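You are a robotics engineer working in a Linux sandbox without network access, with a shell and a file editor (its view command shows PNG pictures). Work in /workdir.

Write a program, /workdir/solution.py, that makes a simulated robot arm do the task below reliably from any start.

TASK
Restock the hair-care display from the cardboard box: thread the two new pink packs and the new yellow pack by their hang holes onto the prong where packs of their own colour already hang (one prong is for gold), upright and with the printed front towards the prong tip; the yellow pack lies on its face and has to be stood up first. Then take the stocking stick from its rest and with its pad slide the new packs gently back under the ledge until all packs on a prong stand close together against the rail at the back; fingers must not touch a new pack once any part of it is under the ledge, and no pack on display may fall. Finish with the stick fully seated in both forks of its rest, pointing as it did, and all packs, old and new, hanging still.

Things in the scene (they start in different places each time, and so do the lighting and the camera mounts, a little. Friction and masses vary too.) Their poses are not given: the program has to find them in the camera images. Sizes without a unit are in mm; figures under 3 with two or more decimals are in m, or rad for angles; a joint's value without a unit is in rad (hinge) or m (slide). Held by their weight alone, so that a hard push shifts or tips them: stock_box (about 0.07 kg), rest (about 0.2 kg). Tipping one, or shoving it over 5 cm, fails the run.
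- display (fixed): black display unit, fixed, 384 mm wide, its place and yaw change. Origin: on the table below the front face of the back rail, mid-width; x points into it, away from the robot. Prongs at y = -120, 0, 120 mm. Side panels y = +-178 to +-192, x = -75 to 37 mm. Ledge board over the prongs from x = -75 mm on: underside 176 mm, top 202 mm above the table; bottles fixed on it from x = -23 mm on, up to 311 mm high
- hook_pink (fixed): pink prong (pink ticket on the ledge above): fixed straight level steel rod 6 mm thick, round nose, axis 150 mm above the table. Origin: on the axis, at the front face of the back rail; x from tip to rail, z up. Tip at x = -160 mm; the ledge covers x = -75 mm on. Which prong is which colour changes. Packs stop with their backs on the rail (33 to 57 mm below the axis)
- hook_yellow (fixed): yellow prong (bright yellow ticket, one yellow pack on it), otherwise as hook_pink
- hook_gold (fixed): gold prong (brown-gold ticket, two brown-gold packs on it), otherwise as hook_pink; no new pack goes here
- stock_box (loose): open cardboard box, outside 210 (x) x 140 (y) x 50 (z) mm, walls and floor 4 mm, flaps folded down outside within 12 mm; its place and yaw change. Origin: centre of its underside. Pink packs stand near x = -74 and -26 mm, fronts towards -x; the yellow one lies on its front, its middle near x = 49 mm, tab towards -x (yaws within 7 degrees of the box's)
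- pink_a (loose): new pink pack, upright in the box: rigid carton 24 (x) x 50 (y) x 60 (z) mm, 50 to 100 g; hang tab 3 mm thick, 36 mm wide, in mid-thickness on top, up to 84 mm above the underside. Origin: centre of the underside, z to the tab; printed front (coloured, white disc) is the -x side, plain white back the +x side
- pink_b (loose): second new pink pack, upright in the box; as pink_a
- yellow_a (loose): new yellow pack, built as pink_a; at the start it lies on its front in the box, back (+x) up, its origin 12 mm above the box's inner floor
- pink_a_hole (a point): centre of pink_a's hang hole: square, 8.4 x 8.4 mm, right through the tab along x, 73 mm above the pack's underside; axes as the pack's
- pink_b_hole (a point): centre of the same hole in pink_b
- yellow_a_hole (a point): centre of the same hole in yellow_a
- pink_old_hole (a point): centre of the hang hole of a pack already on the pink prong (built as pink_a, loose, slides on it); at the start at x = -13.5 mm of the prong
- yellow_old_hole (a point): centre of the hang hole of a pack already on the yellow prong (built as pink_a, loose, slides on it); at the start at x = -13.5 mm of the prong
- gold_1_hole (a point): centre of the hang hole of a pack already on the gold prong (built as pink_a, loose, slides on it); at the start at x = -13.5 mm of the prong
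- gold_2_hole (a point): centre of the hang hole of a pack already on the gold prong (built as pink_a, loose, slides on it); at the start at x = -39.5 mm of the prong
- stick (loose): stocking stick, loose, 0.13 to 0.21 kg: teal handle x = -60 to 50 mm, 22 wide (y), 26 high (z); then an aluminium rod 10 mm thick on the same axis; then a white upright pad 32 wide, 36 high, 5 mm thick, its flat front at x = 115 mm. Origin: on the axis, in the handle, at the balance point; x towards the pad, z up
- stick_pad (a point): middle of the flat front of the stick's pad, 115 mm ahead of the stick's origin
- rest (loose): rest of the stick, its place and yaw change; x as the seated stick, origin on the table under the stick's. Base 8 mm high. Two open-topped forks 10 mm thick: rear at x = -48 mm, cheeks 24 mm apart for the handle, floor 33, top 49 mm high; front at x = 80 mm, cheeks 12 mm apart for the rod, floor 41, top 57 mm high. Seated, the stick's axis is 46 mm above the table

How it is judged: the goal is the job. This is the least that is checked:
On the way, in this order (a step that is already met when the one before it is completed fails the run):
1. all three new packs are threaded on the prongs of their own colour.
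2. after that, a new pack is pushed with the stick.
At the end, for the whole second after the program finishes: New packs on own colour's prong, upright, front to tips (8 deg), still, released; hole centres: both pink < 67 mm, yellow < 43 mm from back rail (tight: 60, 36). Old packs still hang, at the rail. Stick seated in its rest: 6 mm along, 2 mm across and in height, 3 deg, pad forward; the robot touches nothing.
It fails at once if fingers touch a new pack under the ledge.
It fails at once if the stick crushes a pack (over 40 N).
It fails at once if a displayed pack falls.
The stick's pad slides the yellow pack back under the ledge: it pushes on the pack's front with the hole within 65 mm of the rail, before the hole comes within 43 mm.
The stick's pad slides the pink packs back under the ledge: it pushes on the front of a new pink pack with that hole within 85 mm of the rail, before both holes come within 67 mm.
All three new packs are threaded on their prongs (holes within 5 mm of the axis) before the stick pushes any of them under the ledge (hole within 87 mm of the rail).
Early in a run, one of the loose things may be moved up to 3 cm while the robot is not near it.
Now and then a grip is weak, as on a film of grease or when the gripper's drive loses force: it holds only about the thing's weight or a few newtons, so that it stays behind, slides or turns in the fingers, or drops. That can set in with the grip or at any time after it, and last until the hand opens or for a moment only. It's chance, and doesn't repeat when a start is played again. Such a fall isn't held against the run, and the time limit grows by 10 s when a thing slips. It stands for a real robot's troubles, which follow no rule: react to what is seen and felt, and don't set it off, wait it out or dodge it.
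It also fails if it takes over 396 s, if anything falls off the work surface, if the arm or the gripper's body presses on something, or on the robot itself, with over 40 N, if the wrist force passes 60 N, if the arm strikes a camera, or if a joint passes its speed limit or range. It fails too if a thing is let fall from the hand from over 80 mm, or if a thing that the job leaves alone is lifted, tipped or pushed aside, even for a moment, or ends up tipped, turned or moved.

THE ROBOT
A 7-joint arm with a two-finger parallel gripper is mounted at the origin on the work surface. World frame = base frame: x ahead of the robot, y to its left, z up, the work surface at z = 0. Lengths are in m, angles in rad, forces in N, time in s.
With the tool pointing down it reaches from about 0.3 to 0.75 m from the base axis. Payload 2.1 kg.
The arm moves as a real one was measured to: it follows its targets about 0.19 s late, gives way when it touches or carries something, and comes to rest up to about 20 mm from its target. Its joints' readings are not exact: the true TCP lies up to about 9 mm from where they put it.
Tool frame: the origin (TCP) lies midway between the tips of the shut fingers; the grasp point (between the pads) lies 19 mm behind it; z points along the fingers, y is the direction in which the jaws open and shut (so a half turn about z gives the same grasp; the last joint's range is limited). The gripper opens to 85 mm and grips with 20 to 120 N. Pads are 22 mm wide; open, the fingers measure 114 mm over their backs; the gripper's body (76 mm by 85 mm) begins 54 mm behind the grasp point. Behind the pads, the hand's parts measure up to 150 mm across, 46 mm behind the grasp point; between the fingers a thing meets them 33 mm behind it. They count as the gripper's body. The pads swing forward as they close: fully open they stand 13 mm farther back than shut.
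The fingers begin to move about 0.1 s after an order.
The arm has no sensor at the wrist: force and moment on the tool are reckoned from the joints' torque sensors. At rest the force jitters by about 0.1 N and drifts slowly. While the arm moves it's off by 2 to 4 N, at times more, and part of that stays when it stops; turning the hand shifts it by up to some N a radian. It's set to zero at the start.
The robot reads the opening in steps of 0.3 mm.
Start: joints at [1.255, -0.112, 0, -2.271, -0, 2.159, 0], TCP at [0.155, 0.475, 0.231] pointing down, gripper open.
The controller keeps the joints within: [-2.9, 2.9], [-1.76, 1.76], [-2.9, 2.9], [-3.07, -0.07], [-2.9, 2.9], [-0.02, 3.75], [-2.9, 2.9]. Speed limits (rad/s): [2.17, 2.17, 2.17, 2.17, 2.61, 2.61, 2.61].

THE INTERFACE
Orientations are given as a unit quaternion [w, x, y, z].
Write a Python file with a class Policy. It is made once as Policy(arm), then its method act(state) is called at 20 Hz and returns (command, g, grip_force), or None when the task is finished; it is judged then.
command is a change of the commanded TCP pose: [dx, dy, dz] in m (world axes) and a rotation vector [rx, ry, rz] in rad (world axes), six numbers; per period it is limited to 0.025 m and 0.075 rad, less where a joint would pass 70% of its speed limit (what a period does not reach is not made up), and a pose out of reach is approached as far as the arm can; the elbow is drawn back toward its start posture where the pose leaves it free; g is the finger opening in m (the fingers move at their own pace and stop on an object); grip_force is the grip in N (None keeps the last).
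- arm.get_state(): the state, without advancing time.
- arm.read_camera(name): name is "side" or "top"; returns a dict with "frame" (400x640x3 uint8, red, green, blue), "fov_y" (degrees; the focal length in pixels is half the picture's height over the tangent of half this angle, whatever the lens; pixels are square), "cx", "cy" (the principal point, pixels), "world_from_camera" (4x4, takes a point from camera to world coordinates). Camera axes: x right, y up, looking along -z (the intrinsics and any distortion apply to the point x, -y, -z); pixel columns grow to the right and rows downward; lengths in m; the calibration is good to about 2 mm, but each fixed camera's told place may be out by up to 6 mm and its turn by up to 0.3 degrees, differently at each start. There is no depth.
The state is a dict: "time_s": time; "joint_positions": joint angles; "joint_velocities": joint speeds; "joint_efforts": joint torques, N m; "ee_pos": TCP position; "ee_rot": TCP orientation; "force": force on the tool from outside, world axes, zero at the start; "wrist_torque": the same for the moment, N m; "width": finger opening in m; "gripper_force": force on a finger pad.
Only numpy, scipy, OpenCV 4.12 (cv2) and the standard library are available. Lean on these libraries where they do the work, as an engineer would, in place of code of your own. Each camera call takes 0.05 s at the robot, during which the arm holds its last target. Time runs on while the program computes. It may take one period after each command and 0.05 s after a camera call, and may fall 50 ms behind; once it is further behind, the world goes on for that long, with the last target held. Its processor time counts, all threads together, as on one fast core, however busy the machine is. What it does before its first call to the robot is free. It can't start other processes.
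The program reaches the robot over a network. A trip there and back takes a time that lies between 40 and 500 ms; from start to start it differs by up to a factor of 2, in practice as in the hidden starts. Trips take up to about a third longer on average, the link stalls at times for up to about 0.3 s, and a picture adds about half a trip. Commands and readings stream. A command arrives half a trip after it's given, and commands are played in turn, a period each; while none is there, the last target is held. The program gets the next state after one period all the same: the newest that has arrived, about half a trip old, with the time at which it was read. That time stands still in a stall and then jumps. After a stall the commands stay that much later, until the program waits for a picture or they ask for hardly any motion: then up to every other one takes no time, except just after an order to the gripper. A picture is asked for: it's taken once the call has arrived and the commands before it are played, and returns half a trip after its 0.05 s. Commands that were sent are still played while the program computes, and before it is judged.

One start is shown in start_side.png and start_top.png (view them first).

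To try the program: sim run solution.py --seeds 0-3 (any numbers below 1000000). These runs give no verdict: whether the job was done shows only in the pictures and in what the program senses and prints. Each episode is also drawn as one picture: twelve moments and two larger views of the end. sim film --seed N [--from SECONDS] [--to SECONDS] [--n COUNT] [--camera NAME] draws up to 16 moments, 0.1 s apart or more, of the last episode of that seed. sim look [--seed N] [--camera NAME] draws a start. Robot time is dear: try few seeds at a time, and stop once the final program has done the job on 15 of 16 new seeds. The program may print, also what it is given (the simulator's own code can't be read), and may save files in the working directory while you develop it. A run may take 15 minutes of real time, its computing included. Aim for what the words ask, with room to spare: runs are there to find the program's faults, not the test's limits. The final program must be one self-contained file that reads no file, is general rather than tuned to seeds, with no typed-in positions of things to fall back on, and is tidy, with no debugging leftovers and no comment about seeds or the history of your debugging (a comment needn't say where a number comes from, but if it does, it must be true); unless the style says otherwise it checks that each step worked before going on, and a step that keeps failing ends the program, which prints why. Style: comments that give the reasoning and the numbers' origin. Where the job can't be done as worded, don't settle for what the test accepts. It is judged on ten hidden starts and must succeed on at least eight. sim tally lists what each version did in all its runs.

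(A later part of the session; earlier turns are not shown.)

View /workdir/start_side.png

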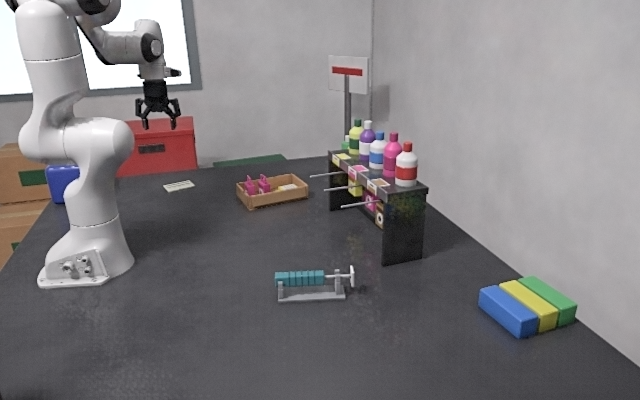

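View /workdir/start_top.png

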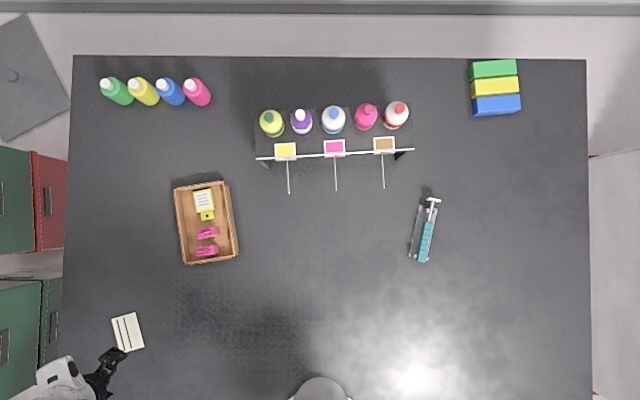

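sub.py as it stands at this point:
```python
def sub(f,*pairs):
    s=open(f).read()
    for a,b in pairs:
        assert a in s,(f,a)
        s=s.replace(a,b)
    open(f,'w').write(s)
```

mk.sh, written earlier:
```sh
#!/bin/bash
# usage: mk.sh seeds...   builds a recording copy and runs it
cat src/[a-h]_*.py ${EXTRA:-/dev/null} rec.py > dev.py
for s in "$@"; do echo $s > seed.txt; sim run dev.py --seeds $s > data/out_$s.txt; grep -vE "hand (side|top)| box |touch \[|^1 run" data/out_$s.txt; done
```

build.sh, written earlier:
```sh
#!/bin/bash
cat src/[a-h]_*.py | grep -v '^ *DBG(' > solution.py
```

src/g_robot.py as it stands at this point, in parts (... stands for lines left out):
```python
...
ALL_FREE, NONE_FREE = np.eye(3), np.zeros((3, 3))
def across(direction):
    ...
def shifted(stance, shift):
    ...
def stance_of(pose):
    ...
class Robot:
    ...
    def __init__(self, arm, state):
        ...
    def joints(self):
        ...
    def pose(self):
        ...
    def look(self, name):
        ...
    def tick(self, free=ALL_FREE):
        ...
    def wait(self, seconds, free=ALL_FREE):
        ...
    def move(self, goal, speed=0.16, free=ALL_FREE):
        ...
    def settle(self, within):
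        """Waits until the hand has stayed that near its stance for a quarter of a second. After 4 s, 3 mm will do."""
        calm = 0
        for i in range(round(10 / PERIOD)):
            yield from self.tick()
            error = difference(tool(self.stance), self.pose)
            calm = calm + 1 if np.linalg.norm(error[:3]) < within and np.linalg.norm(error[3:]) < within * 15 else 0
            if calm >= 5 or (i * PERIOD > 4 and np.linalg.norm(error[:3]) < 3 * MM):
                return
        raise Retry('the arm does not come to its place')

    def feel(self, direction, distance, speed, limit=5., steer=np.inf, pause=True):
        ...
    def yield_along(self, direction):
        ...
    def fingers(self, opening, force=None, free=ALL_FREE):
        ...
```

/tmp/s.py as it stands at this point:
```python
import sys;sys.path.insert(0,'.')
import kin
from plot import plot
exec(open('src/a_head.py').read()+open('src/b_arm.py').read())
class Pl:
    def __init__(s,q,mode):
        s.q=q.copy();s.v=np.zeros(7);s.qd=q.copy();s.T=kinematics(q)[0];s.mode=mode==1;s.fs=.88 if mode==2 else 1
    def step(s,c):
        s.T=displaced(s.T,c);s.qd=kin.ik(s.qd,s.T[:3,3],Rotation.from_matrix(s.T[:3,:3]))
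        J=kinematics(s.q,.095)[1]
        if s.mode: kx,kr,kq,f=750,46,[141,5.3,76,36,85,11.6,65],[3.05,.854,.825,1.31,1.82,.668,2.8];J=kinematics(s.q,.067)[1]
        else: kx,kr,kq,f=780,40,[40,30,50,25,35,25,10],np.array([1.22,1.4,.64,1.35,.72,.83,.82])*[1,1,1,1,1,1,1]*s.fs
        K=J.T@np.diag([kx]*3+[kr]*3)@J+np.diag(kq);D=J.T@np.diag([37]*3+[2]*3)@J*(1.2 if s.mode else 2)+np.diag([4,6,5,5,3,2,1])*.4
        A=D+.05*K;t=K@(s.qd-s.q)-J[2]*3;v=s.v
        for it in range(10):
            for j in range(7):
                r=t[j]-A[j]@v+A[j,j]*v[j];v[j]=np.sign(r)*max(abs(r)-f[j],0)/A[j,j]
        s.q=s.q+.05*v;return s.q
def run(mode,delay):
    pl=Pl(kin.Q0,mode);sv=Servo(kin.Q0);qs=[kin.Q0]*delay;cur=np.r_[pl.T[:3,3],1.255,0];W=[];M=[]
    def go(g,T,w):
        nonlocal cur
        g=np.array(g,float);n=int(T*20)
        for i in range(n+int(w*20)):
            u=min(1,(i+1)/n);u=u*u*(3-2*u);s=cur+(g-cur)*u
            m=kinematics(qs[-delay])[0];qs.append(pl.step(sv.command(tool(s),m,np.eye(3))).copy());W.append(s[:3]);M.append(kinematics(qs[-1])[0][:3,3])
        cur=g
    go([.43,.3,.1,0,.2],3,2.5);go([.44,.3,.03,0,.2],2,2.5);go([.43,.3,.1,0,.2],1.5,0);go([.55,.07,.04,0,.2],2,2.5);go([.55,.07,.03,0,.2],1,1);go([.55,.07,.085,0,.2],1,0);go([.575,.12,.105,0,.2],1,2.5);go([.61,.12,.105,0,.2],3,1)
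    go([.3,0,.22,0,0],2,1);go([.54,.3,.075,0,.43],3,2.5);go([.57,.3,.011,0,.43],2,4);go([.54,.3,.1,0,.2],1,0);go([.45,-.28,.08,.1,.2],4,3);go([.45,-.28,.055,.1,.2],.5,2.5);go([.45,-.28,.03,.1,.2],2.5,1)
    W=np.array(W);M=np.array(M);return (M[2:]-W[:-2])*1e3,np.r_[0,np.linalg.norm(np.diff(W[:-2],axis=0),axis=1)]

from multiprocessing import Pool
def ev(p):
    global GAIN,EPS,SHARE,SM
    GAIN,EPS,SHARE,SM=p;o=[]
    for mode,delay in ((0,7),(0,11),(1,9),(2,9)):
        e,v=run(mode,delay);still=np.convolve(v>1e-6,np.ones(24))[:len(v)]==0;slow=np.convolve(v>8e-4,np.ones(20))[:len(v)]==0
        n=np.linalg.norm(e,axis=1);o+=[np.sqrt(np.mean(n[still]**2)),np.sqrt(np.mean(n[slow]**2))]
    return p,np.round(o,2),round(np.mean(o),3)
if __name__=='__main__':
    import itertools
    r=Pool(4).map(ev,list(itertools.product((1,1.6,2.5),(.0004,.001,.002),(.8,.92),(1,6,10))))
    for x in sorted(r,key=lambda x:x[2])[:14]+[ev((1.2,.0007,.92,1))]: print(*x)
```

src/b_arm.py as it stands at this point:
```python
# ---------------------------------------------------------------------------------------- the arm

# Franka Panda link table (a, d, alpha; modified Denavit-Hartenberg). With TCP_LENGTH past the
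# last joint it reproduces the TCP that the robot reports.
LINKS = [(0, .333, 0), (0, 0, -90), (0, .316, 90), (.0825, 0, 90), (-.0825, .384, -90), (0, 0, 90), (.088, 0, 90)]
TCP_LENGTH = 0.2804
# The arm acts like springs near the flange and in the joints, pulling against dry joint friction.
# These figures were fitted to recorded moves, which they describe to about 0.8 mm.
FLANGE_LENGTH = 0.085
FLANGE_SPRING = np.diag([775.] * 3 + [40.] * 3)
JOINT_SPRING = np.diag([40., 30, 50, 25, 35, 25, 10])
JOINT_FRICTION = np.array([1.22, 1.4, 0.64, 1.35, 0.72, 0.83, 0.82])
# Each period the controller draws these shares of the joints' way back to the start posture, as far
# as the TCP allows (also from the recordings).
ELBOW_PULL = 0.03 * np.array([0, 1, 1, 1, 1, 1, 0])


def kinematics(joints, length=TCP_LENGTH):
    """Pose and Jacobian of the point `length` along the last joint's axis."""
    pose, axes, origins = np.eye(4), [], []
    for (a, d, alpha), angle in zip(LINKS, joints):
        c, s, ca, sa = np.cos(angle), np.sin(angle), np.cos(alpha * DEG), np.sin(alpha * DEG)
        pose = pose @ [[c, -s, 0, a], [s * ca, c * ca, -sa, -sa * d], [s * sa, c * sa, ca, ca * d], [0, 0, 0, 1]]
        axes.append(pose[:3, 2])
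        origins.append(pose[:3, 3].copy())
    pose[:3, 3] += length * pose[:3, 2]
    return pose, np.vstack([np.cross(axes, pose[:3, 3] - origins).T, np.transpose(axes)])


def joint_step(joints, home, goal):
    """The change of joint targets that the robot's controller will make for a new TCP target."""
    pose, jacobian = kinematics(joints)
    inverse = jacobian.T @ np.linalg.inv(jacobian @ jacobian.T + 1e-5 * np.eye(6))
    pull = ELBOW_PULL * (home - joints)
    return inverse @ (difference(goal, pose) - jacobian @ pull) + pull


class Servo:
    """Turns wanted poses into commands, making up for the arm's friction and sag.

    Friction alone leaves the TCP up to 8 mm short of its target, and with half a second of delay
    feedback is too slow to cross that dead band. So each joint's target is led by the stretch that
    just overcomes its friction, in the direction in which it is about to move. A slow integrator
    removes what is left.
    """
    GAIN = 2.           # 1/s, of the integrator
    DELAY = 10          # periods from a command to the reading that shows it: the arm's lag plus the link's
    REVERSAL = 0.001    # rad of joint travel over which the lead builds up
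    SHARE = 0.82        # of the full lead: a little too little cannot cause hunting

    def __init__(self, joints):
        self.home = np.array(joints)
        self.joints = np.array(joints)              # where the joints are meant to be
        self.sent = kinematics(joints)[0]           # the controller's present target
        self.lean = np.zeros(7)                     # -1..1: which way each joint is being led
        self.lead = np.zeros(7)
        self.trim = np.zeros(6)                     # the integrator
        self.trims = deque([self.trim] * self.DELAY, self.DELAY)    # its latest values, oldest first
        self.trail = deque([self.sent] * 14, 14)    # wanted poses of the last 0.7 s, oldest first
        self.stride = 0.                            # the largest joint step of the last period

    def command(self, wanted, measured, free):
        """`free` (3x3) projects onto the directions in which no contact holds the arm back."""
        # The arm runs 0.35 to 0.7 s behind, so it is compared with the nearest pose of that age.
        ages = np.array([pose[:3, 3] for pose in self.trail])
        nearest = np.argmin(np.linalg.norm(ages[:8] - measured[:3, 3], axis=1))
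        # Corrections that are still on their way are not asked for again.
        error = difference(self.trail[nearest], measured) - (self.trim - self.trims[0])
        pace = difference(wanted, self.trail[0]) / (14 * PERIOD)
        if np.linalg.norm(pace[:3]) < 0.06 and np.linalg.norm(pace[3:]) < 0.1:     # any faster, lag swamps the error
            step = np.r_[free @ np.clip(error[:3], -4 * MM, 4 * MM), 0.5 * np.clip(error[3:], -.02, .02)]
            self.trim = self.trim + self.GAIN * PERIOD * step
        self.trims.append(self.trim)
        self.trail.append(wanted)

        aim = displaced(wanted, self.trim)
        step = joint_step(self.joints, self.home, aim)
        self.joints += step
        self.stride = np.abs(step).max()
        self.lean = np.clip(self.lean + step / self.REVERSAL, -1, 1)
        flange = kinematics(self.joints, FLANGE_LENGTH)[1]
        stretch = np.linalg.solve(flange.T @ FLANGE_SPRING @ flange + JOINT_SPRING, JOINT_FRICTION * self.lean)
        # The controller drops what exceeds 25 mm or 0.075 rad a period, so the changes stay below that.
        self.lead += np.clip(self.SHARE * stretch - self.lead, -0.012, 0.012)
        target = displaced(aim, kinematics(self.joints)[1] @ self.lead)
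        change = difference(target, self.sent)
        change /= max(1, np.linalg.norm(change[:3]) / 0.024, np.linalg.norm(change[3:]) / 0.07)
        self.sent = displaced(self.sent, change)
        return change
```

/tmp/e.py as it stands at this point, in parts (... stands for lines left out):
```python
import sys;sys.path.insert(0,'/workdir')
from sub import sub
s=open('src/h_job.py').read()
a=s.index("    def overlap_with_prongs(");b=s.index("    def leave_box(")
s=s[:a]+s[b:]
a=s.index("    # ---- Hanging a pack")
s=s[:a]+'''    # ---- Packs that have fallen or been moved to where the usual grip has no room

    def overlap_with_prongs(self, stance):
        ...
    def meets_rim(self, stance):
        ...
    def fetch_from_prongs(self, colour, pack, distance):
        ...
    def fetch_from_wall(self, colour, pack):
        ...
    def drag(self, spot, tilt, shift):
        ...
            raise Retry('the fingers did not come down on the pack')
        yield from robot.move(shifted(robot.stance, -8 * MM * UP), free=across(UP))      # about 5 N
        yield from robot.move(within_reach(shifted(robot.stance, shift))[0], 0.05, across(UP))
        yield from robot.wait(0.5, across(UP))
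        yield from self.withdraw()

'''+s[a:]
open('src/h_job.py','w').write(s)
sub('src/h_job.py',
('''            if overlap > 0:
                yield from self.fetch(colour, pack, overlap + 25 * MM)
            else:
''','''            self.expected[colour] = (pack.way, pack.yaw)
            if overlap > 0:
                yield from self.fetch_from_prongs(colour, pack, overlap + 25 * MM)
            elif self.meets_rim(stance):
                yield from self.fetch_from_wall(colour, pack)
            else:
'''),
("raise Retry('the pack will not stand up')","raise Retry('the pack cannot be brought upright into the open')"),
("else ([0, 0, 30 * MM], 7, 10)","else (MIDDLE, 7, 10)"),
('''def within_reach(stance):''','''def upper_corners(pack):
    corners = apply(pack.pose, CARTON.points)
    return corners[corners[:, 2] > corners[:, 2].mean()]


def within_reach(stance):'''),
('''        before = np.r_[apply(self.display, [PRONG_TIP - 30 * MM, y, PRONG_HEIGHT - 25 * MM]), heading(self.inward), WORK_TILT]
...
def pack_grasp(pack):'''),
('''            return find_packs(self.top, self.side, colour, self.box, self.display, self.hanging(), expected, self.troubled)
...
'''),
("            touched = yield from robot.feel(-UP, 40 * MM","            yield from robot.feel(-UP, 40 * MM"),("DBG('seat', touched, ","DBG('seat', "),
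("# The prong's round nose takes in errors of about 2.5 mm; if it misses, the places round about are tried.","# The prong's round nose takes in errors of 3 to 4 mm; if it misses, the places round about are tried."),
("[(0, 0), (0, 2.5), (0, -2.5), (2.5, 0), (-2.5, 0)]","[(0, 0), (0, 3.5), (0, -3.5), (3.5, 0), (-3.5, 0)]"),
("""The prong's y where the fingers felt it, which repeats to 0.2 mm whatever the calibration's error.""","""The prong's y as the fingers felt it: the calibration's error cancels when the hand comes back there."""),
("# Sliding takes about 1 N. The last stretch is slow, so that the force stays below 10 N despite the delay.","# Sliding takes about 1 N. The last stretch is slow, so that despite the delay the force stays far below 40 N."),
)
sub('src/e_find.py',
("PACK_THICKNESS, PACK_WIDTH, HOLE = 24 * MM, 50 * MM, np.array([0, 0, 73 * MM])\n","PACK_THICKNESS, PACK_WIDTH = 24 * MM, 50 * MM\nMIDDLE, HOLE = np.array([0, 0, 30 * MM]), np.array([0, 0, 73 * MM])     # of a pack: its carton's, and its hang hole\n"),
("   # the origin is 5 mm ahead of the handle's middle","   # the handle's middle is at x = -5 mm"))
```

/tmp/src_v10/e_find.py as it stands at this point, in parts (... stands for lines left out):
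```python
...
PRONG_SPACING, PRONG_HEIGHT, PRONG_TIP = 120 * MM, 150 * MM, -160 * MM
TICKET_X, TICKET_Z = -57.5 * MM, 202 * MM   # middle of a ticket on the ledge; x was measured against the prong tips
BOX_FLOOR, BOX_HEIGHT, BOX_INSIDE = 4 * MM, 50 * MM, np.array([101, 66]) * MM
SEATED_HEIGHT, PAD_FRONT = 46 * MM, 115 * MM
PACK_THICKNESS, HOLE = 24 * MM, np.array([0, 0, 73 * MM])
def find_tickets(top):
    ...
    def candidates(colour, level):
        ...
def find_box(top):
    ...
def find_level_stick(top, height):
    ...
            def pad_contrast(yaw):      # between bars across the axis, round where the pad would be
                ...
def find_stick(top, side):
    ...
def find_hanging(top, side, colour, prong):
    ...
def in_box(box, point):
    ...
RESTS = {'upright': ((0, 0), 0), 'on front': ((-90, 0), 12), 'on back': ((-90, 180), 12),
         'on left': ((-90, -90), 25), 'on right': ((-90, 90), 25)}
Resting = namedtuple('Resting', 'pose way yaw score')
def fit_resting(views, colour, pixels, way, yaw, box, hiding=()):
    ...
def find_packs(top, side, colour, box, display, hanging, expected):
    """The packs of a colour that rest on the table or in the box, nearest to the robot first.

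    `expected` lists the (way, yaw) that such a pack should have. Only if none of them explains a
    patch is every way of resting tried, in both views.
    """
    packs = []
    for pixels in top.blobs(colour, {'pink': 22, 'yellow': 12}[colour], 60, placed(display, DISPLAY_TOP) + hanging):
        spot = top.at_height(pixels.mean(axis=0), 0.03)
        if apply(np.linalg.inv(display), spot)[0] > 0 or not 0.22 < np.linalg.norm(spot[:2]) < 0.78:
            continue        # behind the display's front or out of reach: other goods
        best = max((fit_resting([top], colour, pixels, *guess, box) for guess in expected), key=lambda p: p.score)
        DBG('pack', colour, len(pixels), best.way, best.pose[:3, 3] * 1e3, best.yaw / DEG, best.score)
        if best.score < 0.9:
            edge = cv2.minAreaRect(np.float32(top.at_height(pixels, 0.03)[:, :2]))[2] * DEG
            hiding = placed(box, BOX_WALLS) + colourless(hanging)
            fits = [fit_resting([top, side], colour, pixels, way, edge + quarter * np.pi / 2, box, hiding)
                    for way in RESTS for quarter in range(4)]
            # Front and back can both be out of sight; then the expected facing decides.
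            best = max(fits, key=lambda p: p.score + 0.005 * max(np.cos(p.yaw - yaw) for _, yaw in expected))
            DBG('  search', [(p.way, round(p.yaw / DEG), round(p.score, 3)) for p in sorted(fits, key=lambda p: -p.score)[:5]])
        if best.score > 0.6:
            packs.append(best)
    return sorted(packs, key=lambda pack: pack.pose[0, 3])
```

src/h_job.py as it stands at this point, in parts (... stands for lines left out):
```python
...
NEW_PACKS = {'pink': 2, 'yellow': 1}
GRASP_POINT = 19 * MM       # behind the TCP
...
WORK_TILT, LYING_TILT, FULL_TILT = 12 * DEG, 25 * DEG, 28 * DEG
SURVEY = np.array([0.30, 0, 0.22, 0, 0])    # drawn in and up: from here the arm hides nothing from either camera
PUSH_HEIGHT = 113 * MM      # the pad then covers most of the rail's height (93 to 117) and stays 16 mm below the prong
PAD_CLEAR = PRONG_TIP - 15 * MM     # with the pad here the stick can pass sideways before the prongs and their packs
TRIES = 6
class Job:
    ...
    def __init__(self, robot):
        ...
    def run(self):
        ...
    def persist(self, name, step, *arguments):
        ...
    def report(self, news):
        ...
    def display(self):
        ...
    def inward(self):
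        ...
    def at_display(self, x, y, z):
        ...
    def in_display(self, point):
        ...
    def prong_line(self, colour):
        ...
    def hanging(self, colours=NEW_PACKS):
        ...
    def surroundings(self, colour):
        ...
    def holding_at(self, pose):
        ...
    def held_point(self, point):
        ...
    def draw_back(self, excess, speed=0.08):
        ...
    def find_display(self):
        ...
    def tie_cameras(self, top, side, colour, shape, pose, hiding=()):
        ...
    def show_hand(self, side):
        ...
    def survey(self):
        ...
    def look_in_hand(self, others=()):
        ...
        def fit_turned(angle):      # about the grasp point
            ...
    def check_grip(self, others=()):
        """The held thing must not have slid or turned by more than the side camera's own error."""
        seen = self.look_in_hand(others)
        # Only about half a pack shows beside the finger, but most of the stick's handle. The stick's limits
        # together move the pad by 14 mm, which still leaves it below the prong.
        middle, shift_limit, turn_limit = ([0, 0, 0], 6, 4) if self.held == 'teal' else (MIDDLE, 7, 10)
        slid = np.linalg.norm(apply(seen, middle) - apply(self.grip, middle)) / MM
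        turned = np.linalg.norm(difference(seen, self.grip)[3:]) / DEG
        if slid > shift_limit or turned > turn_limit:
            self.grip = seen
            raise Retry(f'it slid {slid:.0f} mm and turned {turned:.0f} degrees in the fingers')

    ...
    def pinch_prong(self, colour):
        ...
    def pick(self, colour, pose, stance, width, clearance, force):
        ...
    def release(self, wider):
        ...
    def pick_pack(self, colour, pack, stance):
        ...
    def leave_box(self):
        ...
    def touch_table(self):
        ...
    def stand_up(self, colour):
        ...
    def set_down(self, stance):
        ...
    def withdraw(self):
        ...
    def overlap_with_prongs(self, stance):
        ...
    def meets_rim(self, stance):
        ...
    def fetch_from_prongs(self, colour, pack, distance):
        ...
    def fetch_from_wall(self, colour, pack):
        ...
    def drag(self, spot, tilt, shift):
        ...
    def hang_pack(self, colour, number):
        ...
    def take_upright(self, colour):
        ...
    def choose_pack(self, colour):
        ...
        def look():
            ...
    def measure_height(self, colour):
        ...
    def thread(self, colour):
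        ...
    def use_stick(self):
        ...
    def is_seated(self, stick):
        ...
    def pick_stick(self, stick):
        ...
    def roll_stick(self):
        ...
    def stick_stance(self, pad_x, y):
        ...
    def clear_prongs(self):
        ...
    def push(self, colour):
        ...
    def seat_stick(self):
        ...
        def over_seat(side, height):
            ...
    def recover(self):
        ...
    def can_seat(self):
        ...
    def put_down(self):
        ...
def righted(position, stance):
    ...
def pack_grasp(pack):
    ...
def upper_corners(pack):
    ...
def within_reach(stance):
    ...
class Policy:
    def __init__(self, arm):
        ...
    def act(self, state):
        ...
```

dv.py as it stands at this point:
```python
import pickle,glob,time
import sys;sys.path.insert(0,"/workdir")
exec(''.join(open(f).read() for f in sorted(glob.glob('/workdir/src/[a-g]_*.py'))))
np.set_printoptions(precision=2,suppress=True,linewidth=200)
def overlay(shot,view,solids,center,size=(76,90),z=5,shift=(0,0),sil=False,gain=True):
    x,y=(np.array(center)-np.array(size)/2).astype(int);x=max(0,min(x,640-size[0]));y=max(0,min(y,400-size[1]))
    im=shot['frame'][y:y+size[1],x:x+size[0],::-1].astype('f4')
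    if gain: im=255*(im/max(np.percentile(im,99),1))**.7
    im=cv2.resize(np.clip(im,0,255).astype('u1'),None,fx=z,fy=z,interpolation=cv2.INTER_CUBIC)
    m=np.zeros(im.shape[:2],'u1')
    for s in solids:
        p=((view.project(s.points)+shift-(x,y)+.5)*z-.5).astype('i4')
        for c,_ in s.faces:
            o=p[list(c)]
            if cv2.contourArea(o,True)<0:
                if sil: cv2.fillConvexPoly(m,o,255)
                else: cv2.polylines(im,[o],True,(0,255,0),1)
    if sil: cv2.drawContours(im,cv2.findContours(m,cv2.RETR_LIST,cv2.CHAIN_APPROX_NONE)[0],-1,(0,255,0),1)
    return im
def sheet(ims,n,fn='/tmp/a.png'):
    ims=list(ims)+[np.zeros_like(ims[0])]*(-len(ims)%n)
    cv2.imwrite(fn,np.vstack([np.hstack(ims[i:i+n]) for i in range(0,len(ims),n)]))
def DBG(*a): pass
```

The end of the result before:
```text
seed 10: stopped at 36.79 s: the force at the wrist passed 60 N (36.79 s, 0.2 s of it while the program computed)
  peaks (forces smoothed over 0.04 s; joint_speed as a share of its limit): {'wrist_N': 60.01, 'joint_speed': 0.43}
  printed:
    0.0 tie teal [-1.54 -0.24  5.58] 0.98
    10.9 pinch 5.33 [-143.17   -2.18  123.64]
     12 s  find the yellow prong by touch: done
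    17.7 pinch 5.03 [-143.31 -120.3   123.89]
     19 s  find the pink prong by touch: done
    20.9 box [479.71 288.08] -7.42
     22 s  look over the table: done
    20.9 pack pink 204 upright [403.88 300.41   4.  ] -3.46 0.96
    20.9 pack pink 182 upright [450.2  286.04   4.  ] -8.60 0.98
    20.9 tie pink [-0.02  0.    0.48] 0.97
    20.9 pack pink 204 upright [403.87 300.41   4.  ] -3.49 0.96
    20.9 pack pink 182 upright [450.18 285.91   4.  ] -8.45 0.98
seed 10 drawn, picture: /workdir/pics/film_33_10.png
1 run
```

```bash
cd /workdir && sim film --seed 10 --from 22 --to 36.7 --n 9 --camera side
```

View /workdir/pics/film_33_10.png

```text
picture: /workdir/pics/part_4_10.png
```

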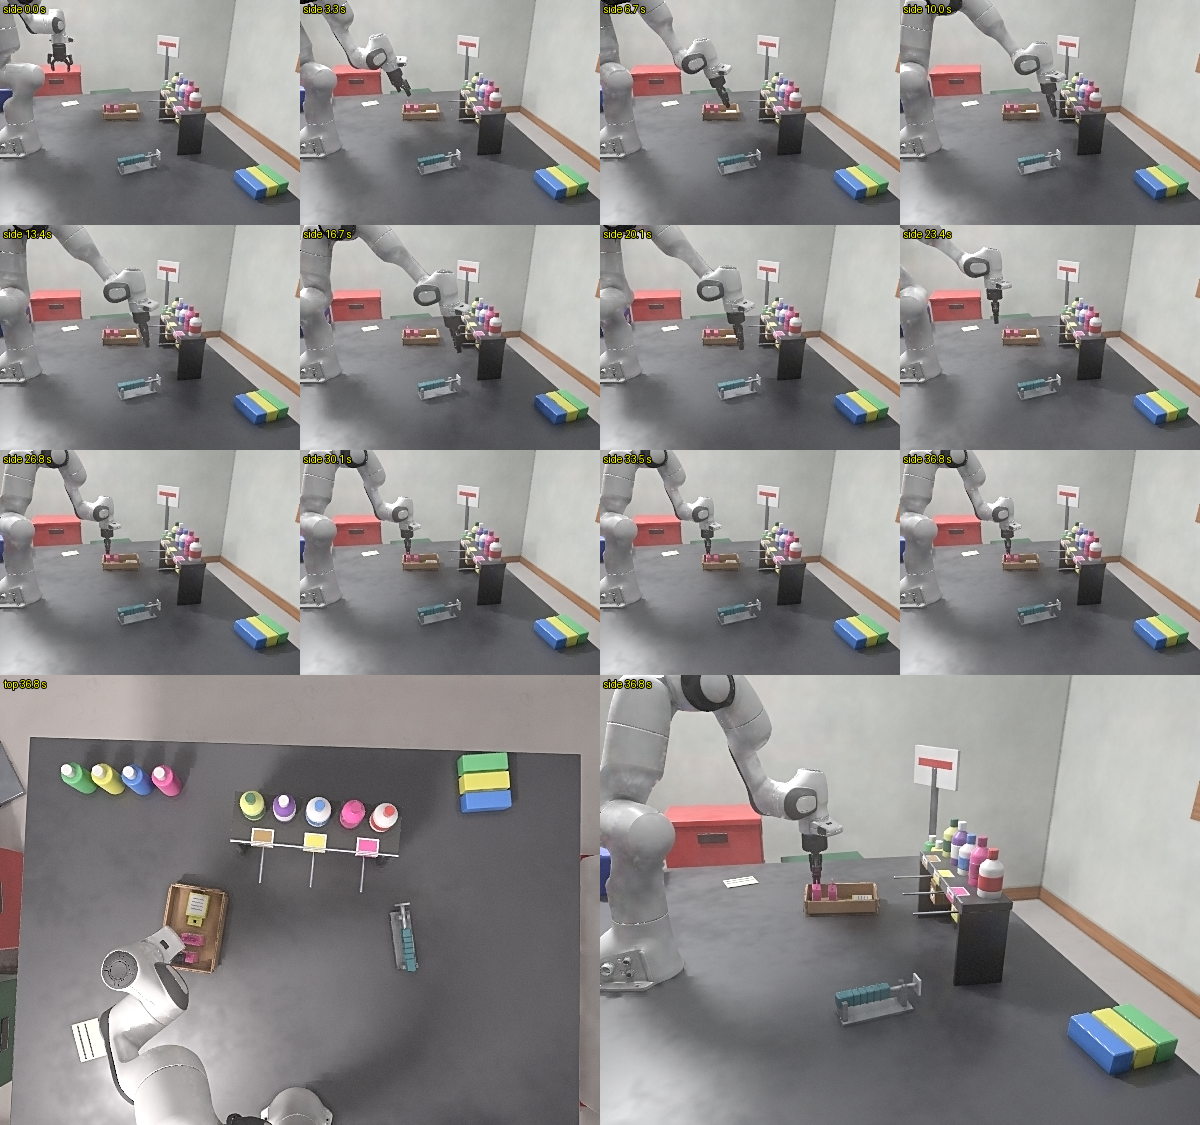

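```bash
cd /workdir && export OMP_NUM_THREADS=1 OPENBLAS_NUM_THREADS=1; cat > /tmp/e.py <<'E'
import sys;sys.path.insert(0,'/workdir')
from sub import sub
sub('src/g_robot.py',
('''            yield from self.tick()
            error = difference(tool(self.stance), self.pose)
''','''            yield from self.tick()
            if np.linalg.norm(self.forces[-1]) > 15:    # the reading's error and a held thing's weight stay below 10 N
                raise Retry('the hand is pressing on something')
            error = difference(tool(self.stance), self.pose)
'''))
sub('src/b_arm.py',
("            self.trim = self.trim + self.GAIN * PERIOD * step\n","            self.trim = np.clip(self.trim + self.GAIN * PERIOD * step, -self.MOST_TRIM, self.MOST_TRIM)\n"),
("    DELAY = 10  ","    MOST_TRIM = np.array([0.015] * 3 + [0.06] * 3)      # keeps it from winding up against an obstacle: about 10 N\n    DELAY = 10  "))
E
python3 /tmp/e.py; sed -i 's/m-.038\*Y/m-.046*Y/; s/abs(d)+.005/abs(d)+.011/' /tmp/x.py; cat >> /tmp/x.py <<'E'
_sv=Job.survey;_mx=np.zeros(6);_mf=[0];_tk=Robot.tick
def _tick(s,*a,**k):
    np.maximum(_mx,abs(s.servo.trim),_mx);yield from _tk(s,*a,**k)
Robot.tick=_tick
def _s(s):
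    yield from _sv(s);print('max trim',_mx*1e3);_mx[:]=0
Job.survey=_s
E
EXTRA=/tmp/x.py ./mk.sh 10 >/dev/null; cut -c1-200 data/out_10.txt | grep -vE "hanging|hand (side|top)|touch \["
```

```text
seed 10: ran (185.62 s, 2.44 s of it while the program computed)
  peaks (forces smoothed over 0.04 s; joint_speed as a share of its limit): {'wrist_N': 18.06, 'joint_speed': 0.47}
  printed:
    0.0 tie teal [-1.54 -0.24  5.58] 0.98
    10.9 pinch 5.33 [-143.2    -2.13  123.68]
     12 s  find the yellow prong by touch: done
    17.8 pinch 5.03 [-143.29 -120.29  123.89]
     19 s  find the pink prong by touch: done
    21.0 box [479.96 288.02] -7.42
    max trim [1.69 1.94 3.79 3.92 7.39 9.04]
     22 s  look over the table: done
    21.0 pack pink 204 upright [403.99 300.42   4.  ] -3.46 0.96
    21.0 pack pink 180 upright [450.27 285.9    4.  ] -8.54 0.98
    21.0 tie pink [-0.11  0.01  0.52] 0.97
    21.0 pack pink 204 upright [403.94 300.46   4.  ] -3.48 0.96
    21.0 pack pink 180 upright [450.24 285.91   4.  ] -8.63 0.98
     29 s  hang pink pack 1: the hand is pressing on something
    32.7 box [480.01 288.36] -7.70
    max trim [ 1.6   0.56 15.    5.47  7.35  5.13]
    32.7 pack pink 205 upright [404.29 300.79   4.  ] -4.01 0.97
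    32.7   search [('upright', 177, np.float64(0.966)), ('upright', -2, np.float64(0.963)), ('upright', 174, np.float64(0.944)), ('on right', 86, np.float64(0.903)), ('on left', -92, np.float64(0.9))]
    32.7 pack pink 177 upright [450.34 286.12   4.  ] -8.46 0.98
    45.8 grip 49.43 52.15 [ 0.92  0.51  0.51  1.43 -2.53 -2.04]
    52.2 in hand pink [-3.81  0.24  2.32  0.26  4.08  0.  ] 0.95
    55.3 height error 0.13
    63.6 thread False [27.82  0.02 -0.31] [ 2.17  1.48 -1.66]
    64.5 carried True [ 0.54 -0.11 -0.85]
    68.3 box [480.22 288.09] -7.67
    max trim [ 2.87  2.47 14.68  5.47  7.35  7.78]
     69 s  hang pink pack 1: done
    68.3 pack pink 178 upright [450.94 286.02   4.  ] -8.36 0.99
    77.1 grip 49.43 52.21 [ 0.69  0.46  1.    1.17 -3.19 -4.54]
    82.3 in hand pink [-2.67  0.19  2.33  0.3   4.33  0.  ] 0.95
    85.1 height error -0.02
    92.6 thread False [28.05  1.28 -0.31] [ 0.95  0.54 -1.06]
    93.7 carried True [ 0.75 -0.27 -0.88]
    97.4 box [480.32 288.05] -7.74
    max trim [2.71 1.57 4.21 6.29 7.68 9.29]
     98 s  hang pink pack 2: done
    97.4 pack yellow 237 on front [570.32 272.82  16.  ] -9.48 0.95
    110.8 box [479.92 288.24] -7.42
    max trim [ 1.48  1.04  4.13  4.46  9.95 10.66]
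    110.8 pack yellow 243 on front [574.5  305.65  16.  ] -8.45 0.95
    staged [61.54 30.01 16.  ]
    110.8 pack yellow 243 on front [574.5  305.65  16.  ] -8.45 0.95
    122.9 box [480.26 288.28] -7.70
    max trim [ 5.59  4.7   3.07  5.95 13.26  9.95]
    122.9 pack yellow 231 on front [569.53 276.98  16.  ] -8.67 0.95
    135.5 grip 49.14 53.63 [-0.5  -0.07 -0.51 -0.59  0.22  0.66]
    154.4 box [481.31 289.69] -7.41
    max trim [ 5.59  6.1   8.11 21.33 13.26 10.33]
    154.4 pack yellow 189 upright [444.8  -46.29   0.  ] 85.74 0.99
    163.6 grip 49.43 52.73 [ 1.39 -0.11  1.33  2.56 -3.02 -0.48]
    167.6 in hand yellow [-7.34  0.5  -0.41  0.34  4.99 -0.03] 0.88
    170.7 height error 0.13
    178.2 thread False [26.62 -0.04  0.2 ] [ 1.12  0.8  -1.74]
    179.5 carried True [ 2.12  0.02 -1.49]
    183.1 box [481.52 289.61] -7.41
    max trim [3.76 2.09 7.07 3.81 9.99 9.95]
    184 s  hang yellow pack 1: done
    184 s  push the packs home and seat the stick: done
seed 10 drawn, picture: /workdir/pics/film_34_10.png
1 run
```

```bash
cd /workdir && cat > /tmp/e.py <<'E'
import sys;sys.path.insert(0,'/workdir')
from sub import sub
sub('src/g_robot.py',
('''                raise Retry('the hand is pressing''','''                self.servo.trim = np.zeros(6)
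                raise Retry('the hand is pressing'''))
sub('src/b_arm.py',("np.array([0.015] * 3 + [0.06] * 3)      # keeps it from winding up against an obstacle: about 10 N","np.array([0.012] * 3 + [0.05] * 3)      # keeps it from winding up against an obstacle: about 8 N"))
sub('src/e_find.py',
("""            best = max(fits, key=lambda p: p.score + 0.005 * max(np.cos(p.yaw - yaw) for _, yaw in expected))
""","""            best = max(fits, key=lambda p: p.score + 0.015 * any(p.way == way and np.cos(p.yaw - yaw) > 0.7
                                                                 for way, yaw in expected))
"""))
sub('src/h_job.py',
('''        # Only about half a pack shows beside the finger, but most of the stick's handle. The stick's limits
        # together move the pad by 14 mm, which still leaves it below the prong.
''','''        # Only about half a pack shows beside the finger, but threading can put up with its wider limits.
        # The stick's limits together move the pad by 14 mm, which still leaves it below the prong.
'''),("(MIDDLE, 7, 10)","(MIDDLE, 9, 12)"))
E
python3 /tmp/e.py; cat > /tmp/x.py <<'E'
_mr=Job.meets_rim;_n=[0]
def _m(s,st):
    backs = [(x * MM, y * MM, z * MM) for x in (-11, 11) for y in (-46, 46) for z in (0, -20)]
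    print('spread',np.abs(apply(np.linalg.inv(s.box) @ tool(st), backs)[:, :2]).max(0)*1e3)
    _n[0]+=1;return _n[0]==1 or _mr(s,st)
Job.meets_rim=_m
E
EXTRA=/tmp/x.py ./mk.sh 11 | cut -c1-200 | grep -vE "hanging"
```

```text
seed 11: ran (220.58 s, 1.83 s of it while the program computed)
  peaks (forces smoothed over 0.04 s; joint_speed as a share of its limit): {'wrist_N': 12.98, 'joint_speed': 0.49}
  printed:
    0.0 tie teal [ 5.96 -1.35  4.9 ] 0.98
    10.7 pinch 5.33 [-143.94  118.86  124.26]
     12 s  find the yellow prong by touch: done
    17.2 pinch 5.03 [-144.21   -0.43  124.2 ]
     19 s  find the pink prong by touch: done
     21 s  look over the table: done
    20.2 pack pink 206 upright [418.41 293.23   4.  ] -13.80 0.95
    20.2 pack pink 190 upright [461.85 291.66   4.  ] -6.21 0.98
    20.2 tie pink [-0.62  0.15  0.14] 0.97
    20.2 pack pink 206 upright [418.16 293.19   4.  ] -13.83 0.95
    20.2 pack pink 190 upright [461.62 291.65   4.  ] -6.19 0.98
    spread [89.12 52.03]
    28.2 grip 48.84 53.31 [ 0.64 -0.29  0.59 -2.1  -3.17 -0.09]
    40.4 pack pink 204 upright [421.78 -27.02   0.  ] -74.31 0.99
    40.4 pack pink 182 upright [462.01 291.62   4.  ] -6.19 0.99
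    spread [ 68.58 350.88]
    49.4 grip 49.43 52.89 [ 1.01  0.01  1.19 -1.27 -2.24  0.97]
    52.6 in hand pink [-2.53  0.22 -1.1   0.13  1.52  0.  ] 0.93
    55.5 height error 0.54
    62.7 thread False [26.24 -0.31  0.19] [-2.09  2.24 -0.47]
    63.9 carried True [ 2.35  0.15 -1.58]
     68 s  hang pink pack 1: done
    67.4 pack pink 190 upright [462.07 291.69   4.  ] -6.48 0.99
    spread [42.59 46.73]
    76.2 grip 49.43 52.22 [ 0.6   0.36  1.09  1.13 -3.19 -4.61]
    80.8 in hand pink [-3.2   0.26  0.21  0.13  1.6  -0.  ] 0.87
    83.8 height error -0.23
    91.4 thread False [26.75  0.15  0.18] [-3.36  0.68 -0.24]
    92.4 carried True [ 0.58  0.04 -1.34]
     97 s  hang pink pack 2: done
    95.9 pack yellow 196 on front [576.83 266.53  16.  ] -5.61 0.93
    spread [65.18 57.26]
    108.6 grip 49.14 53.32 [ 2.24 -0.34  2.41  3.95 -4.12  0.3 ]
    128.8 pack yellow 200 upright [424.06 -22.51   0.  ] 82.95 0.98
    spread [ 66.12 331.51]
    137.8 grip 49.43 52.53 [ 0.74 -0.07  0.92  1.26 -0.55 -1.35]
    142.2 in hand yellow [-1.44  0.12 -0.3  -0.13 -1.53  0.01] 0.88
    145.2 height error -0.08
    152.2 thread False [26.86 -0.66 -0.07] [-3.13  0.42  0.2 ]
    153.2 carried True [ 1.6  -0.11 -0.95]
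    158 s  hang yellow pack 1: done
    157.0 tie teal [-0.28  0.06  0.09] 0.98
    160.6 stick [ 457.54 -275.42   46.06] [-12.94   0.29  -0.  ] [0.988, 0.977]
    168.5 grip 21.31 70.76 [ 0.51 -0.81  0.5  -1.63 -1.55  3.78]
    168.5 in hand teal [-0.82  0.19  1.14 -0.11 -0.46  0.  ] 0.90
    175.8 in hand teal [-0.47  0.03  2.67 -0.05 -0.64 -0.  ] 0.87
    183.2 push yellow True 1.40 [-49.4  120.25 110.03]
    186.7 in hand teal [ 0.56 -0.05  2.87 -0.09 -1.15 -0.  ] 0.87
    187 s  the yellow packs stopped the pad 1.4 mm from where they stand tight
    188.8 in hand teal [ 0.3  -0.03  2.    0.11  1.27  0.  ] 0.82
    195.5 push pink True 1.33 [-73.33  -0.16 109.48]
    198.9 in hand teal [ 0.87 -0.07  2.42  0.1   1.16  0.  ] 0.84
    199 s  the pink packs stopped the pad 1.3 mm from where they stand tight
    205.5 in hand teal [ 0.39 -0.09  0.23  0.13  0.58  0.  ] 0.87
    213.4 seat [ 0.24 -0.4   0.81 -2.63 -4.72 -0.12]
    217.8 stick [ 459.27 -275.93   45.91] [-12.77   0.15  -0.  ] [0.99, 0.98]
    219 s  push the packs home and seat the stick: done
seed 11 drawn, picture: /workdir/pics/film_35_11.png
```

```bash
cd /workdir && ./build.sh && python3 -m pyflakes solution.py; awk 'length>120{print FILENAME": "FNR": "length}' solution.py; grep -n "DBG\|seed" solution.py; md5sum solution.py; time sim run solution.py --seeds 100-103 | tee data/final_a.txt
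```

```text
95a143c14a646d890d375b93ce252c5e  solution.py
seed 100: ran (196.76 s, 1.32 s of it while the program computed)
  peaks (forces smoothed over 0.04 s; joint_speed as a share of its limit): {'wrist_N': 10.66, 'joint_speed': 0.47}
  printed:
     12 s  find the pink prong by touch: done
     18 s  find the yellow prong by touch: done
     20 s  look over the table: done
     48 s  hang pink pack 1: done
     77 s  hang pink pack 2: done
    137 s  hang yellow pack 1: done
    165 s  the pink packs stopped the pad 0.4 mm from where they stand tight
    178 s  the yellow packs stopped the pad 0.6 mm from where they stand tight
    195 s  push the packs home and seat the stick: done
seed 101: ran (229.72 s, 1.4 s of it while the program computed)
  peaks (forces smoothed over 0.04 s; joint_speed as a share of its limit): {'wrist_N': 11.14, 'joint_speed': 0.53}
  printed:
     12 s  find the pink prong by touch: done
     18 s  find the yellow prong by touch: done
     21 s  look over the table: done
     50 s  hang pink pack 1: done
     81 s  hang pink pack 2: done
    138 s  hang yellow pack 1: done
    154 s  push the packs home and seat the stick: the grip has gone weak
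    170 s  push the packs home and seat the stick: the grip has gone weak
    197 s  the pink packs stopped the pad 0.7 mm from where they stand tight
    210 s  the yellow packs stopped the pad 1.0 mm from where they stand tight
    228 s  push the packs home and seat the stick: done
seed 102: ran (195.45 s, 1.22 s of it while the program computed)
  peaks (forces smoothed over 0.04 s; joint_speed as a share of its limit): {'wrist_N': 10.93, 'joint_speed': 0.48}
  printed:
     11 s  find the yellow prong by touch: done
     17 s  find the pink prong by touch: done
     19 s  look over the table: done
     47 s  hang pink pack 1: done
     74 s  hang pink pack 2: done
    135 s  hang yellow pack 1: done
    164 s  the yellow packs stopped the pad 0.6 mm from where they stand tight
    177 s  the pink packs stopped the pad 0.8 mm from where they stand tight
    194 s  push the packs home and seat the stick: done
seed 103: ran (217.23 s, 1.28 s of it while the program computed)
  peaks (forces smoothed over 0.04 s; joint_speed as a share of its limit): {'wrist_N': 11.96, 'joint_speed': 0.47}
  printed:
     11 s  find the pink prong by touch: done
     18 s  find the yellow prong by touch: done
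     21 s  look over the table: done
     31 s  hang pink pack 1: the grip has gone weak
     66 s  hang pink pack 1: done
     96 s  hang pink pack 2: done
    157 s  hang yellow pack 1: done
    185 s  the pink packs stopped the pad 0.6 mm from where they stand tight
    200 s  the yellow packs stopped the pad 0.5 mm from where they stand tight
    216 s  push the packs home and seat the stick: done
seed 100 drawn, picture: /workdir/pics/film_39_100.png
seed 101 drawn, picture: /workdir/pics/film_39_101.png
seed 102 drawn, picture: /workdir/pics/film_39_102.png
seed 103 drawn, picture: /workdir/pics/film_39_103.png
4 run

real	3m1.742s
user	0m0.024s
sys	0m0.007s
```

```bash
cd /workdir && cat > ends.py <<'E'
import cv2,glob,sys,numpy as np,os
rows=[]
for s in sys.argv[1:]:
    f=max(glob.glob(f'pics/film_*_{s}.png'),key=os.path.getmtime);im=cv2.imread(f)[675:]
    top=im[60:340,130:480];side=im[130:410,790:1140]
    t=cv2.resize(np.hstack([top,side]),None,fx=1.35,fy=1.35,interpolation=cv2.INTER_CUBIC);cv2.putText(t,s,(5,20),0,.7,(0,255,255),2);rows.append(t)
rows+=[np.zeros_like(rows[0])]*(len(rows)%2)
cv2.imwrite('/tmp/a.png',np.vstack([np.hstack(rows[i:i+2]) for i in range(0,len(rows),2)]))
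E
python3 ends.py 100 101 102 103; sim tally | tail -4
```

View /tmp/a.png

```text
version 19, dev.py: 1 runs, on seeds 10; peak wrist force 60 N, highest fall 0 mm, largest shift of a thing to be left alone 0 mm
version 20, dev.py: 1 runs, on seeds 10; peak wrist force 18 N, highest fall 1 mm, largest shift of a thing to be left alone 3 mm
version 21, dev.py: 1 runs, on seeds 11; peak wrist force 13 N, highest fall 1 mm, largest shift of a thing to be left alone 0 mm
version 22, solution.py as it stands: 4 runs, on seeds 100-103; peak wrist force 12 N, highest fall 7 mm, largest shift of a thing to be left alone 1 mm
```

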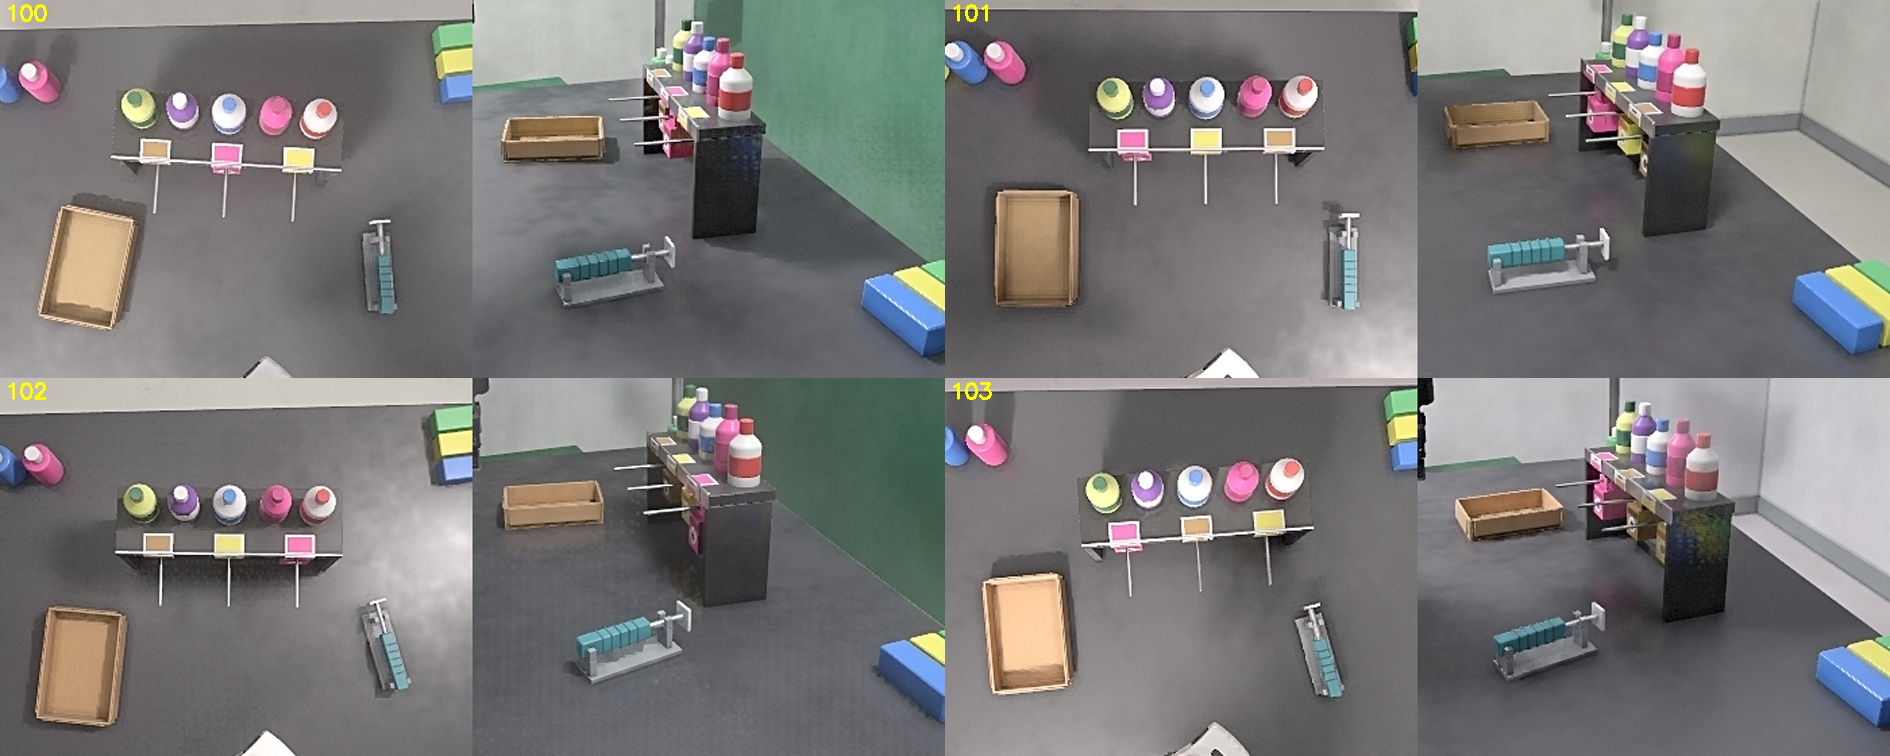

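```bash
cd /workdir && sim run solution.py --seeds 104-107 | tee data/final_b.txt | grep -v "by touch: done\|table: done"; python3 ends.py 104 105 106 107; sim tally | tail -1
```

View /tmp/a.png

```text
seed 104: ran (212.22 s, 3.59 s of it while the program computed)
  peaks (forces smoothed over 0.04 s; joint_speed as a share of its limit): {'wrist_N': 10.74, 'joint_speed': 0.47}
  printed:
     49 s  hang pink pack 1: done
     79 s  hang pink pack 2: done
     90 s  hang yellow pack 1: the grip has gone weak
    153 s  hang yellow pack 1: done
    182 s  the yellow packs stopped the pad 0.4 mm from where they stand tight
    194 s  the pink packs stopped the pad 0.8 mm from where they stand tight
    211 s  push the packs home and seat the stick: done
seed 105: ran (237.59 s, 1.73 s of it while the program computed)
  peaks (forces smoothed over 0.04 s; joint_speed as a share of its limit): {'wrist_N': 11.6, 'joint_speed': 0.5}
  printed:
     48 s  hang pink pack 1: done
     76 s  hang pink pack 2: done
    114 s  hang yellow pack 1: the grip has gone weak
    150 s  hang yellow pack 1: done
    164 s  push the packs home and seat the stick: the grip has gone weak
    206 s  the yellow packs stopped the pad 0.6 mm from where they stand tight
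    218 s  the pink packs stopped the pad 0.6 mm from where they stand tight
    236 s  push the packs home and seat the stick: done
seed 106: ran (193.27 s, 1.23 s of it while the program computed)
  peaks (forces smoothed over 0.04 s; joint_speed as a share of its limit): {'wrist_N': 9.4, 'joint_speed': 0.48}
  printed:
     50 s  hang pink pack 1: done
     79 s  hang pink pack 2: done
    100 s  hang yellow pack 1: it did not meet the table
    137 s  hang yellow pack 1: done
    163 s  the yellow packs stopped the pad 1.7 mm from where they stand tight
    176 s  the pink packs stopped the pad 1.9 mm from where they stand tight
    192 s  push the packs home and seat the stick: done
seed 107: ran (193.56 s, 1.31 s of it while the program computed)
  peaks (forces smoothed over 0.04 s; joint_speed as a share of its limit): {'wrist_N': 11.1, 'joint_speed': 0.46}
  printed:
     48 s  hang pink pack 1: done
     77 s  hang pink pack 2: done
    135 s  hang yellow pack 1: done
    161 s  the pink packs stopped the pad 1.2 mm from where they stand tight
    175 s  the yellow packs stopped the pad 0.4 mm from where they stand tight
    192 s  push the packs home and seat the stick: done
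seed 104 drawn, picture: /workdir/pics/film_43_104.png
seed 105 drawn, picture: /workdir/pics/film_43_105.png
seed 106 drawn, picture: /workdir/pics/film_43_106.png
seed 107 drawn, picture: /workdir/pics/film_43_107.png
4 run
version 22, solution.py as it stands: 8 runs, on seeds 100-107; peak wrist force 12 N, highest fall 7 mm, largest shift of a thing to be left alone 1 mm
```

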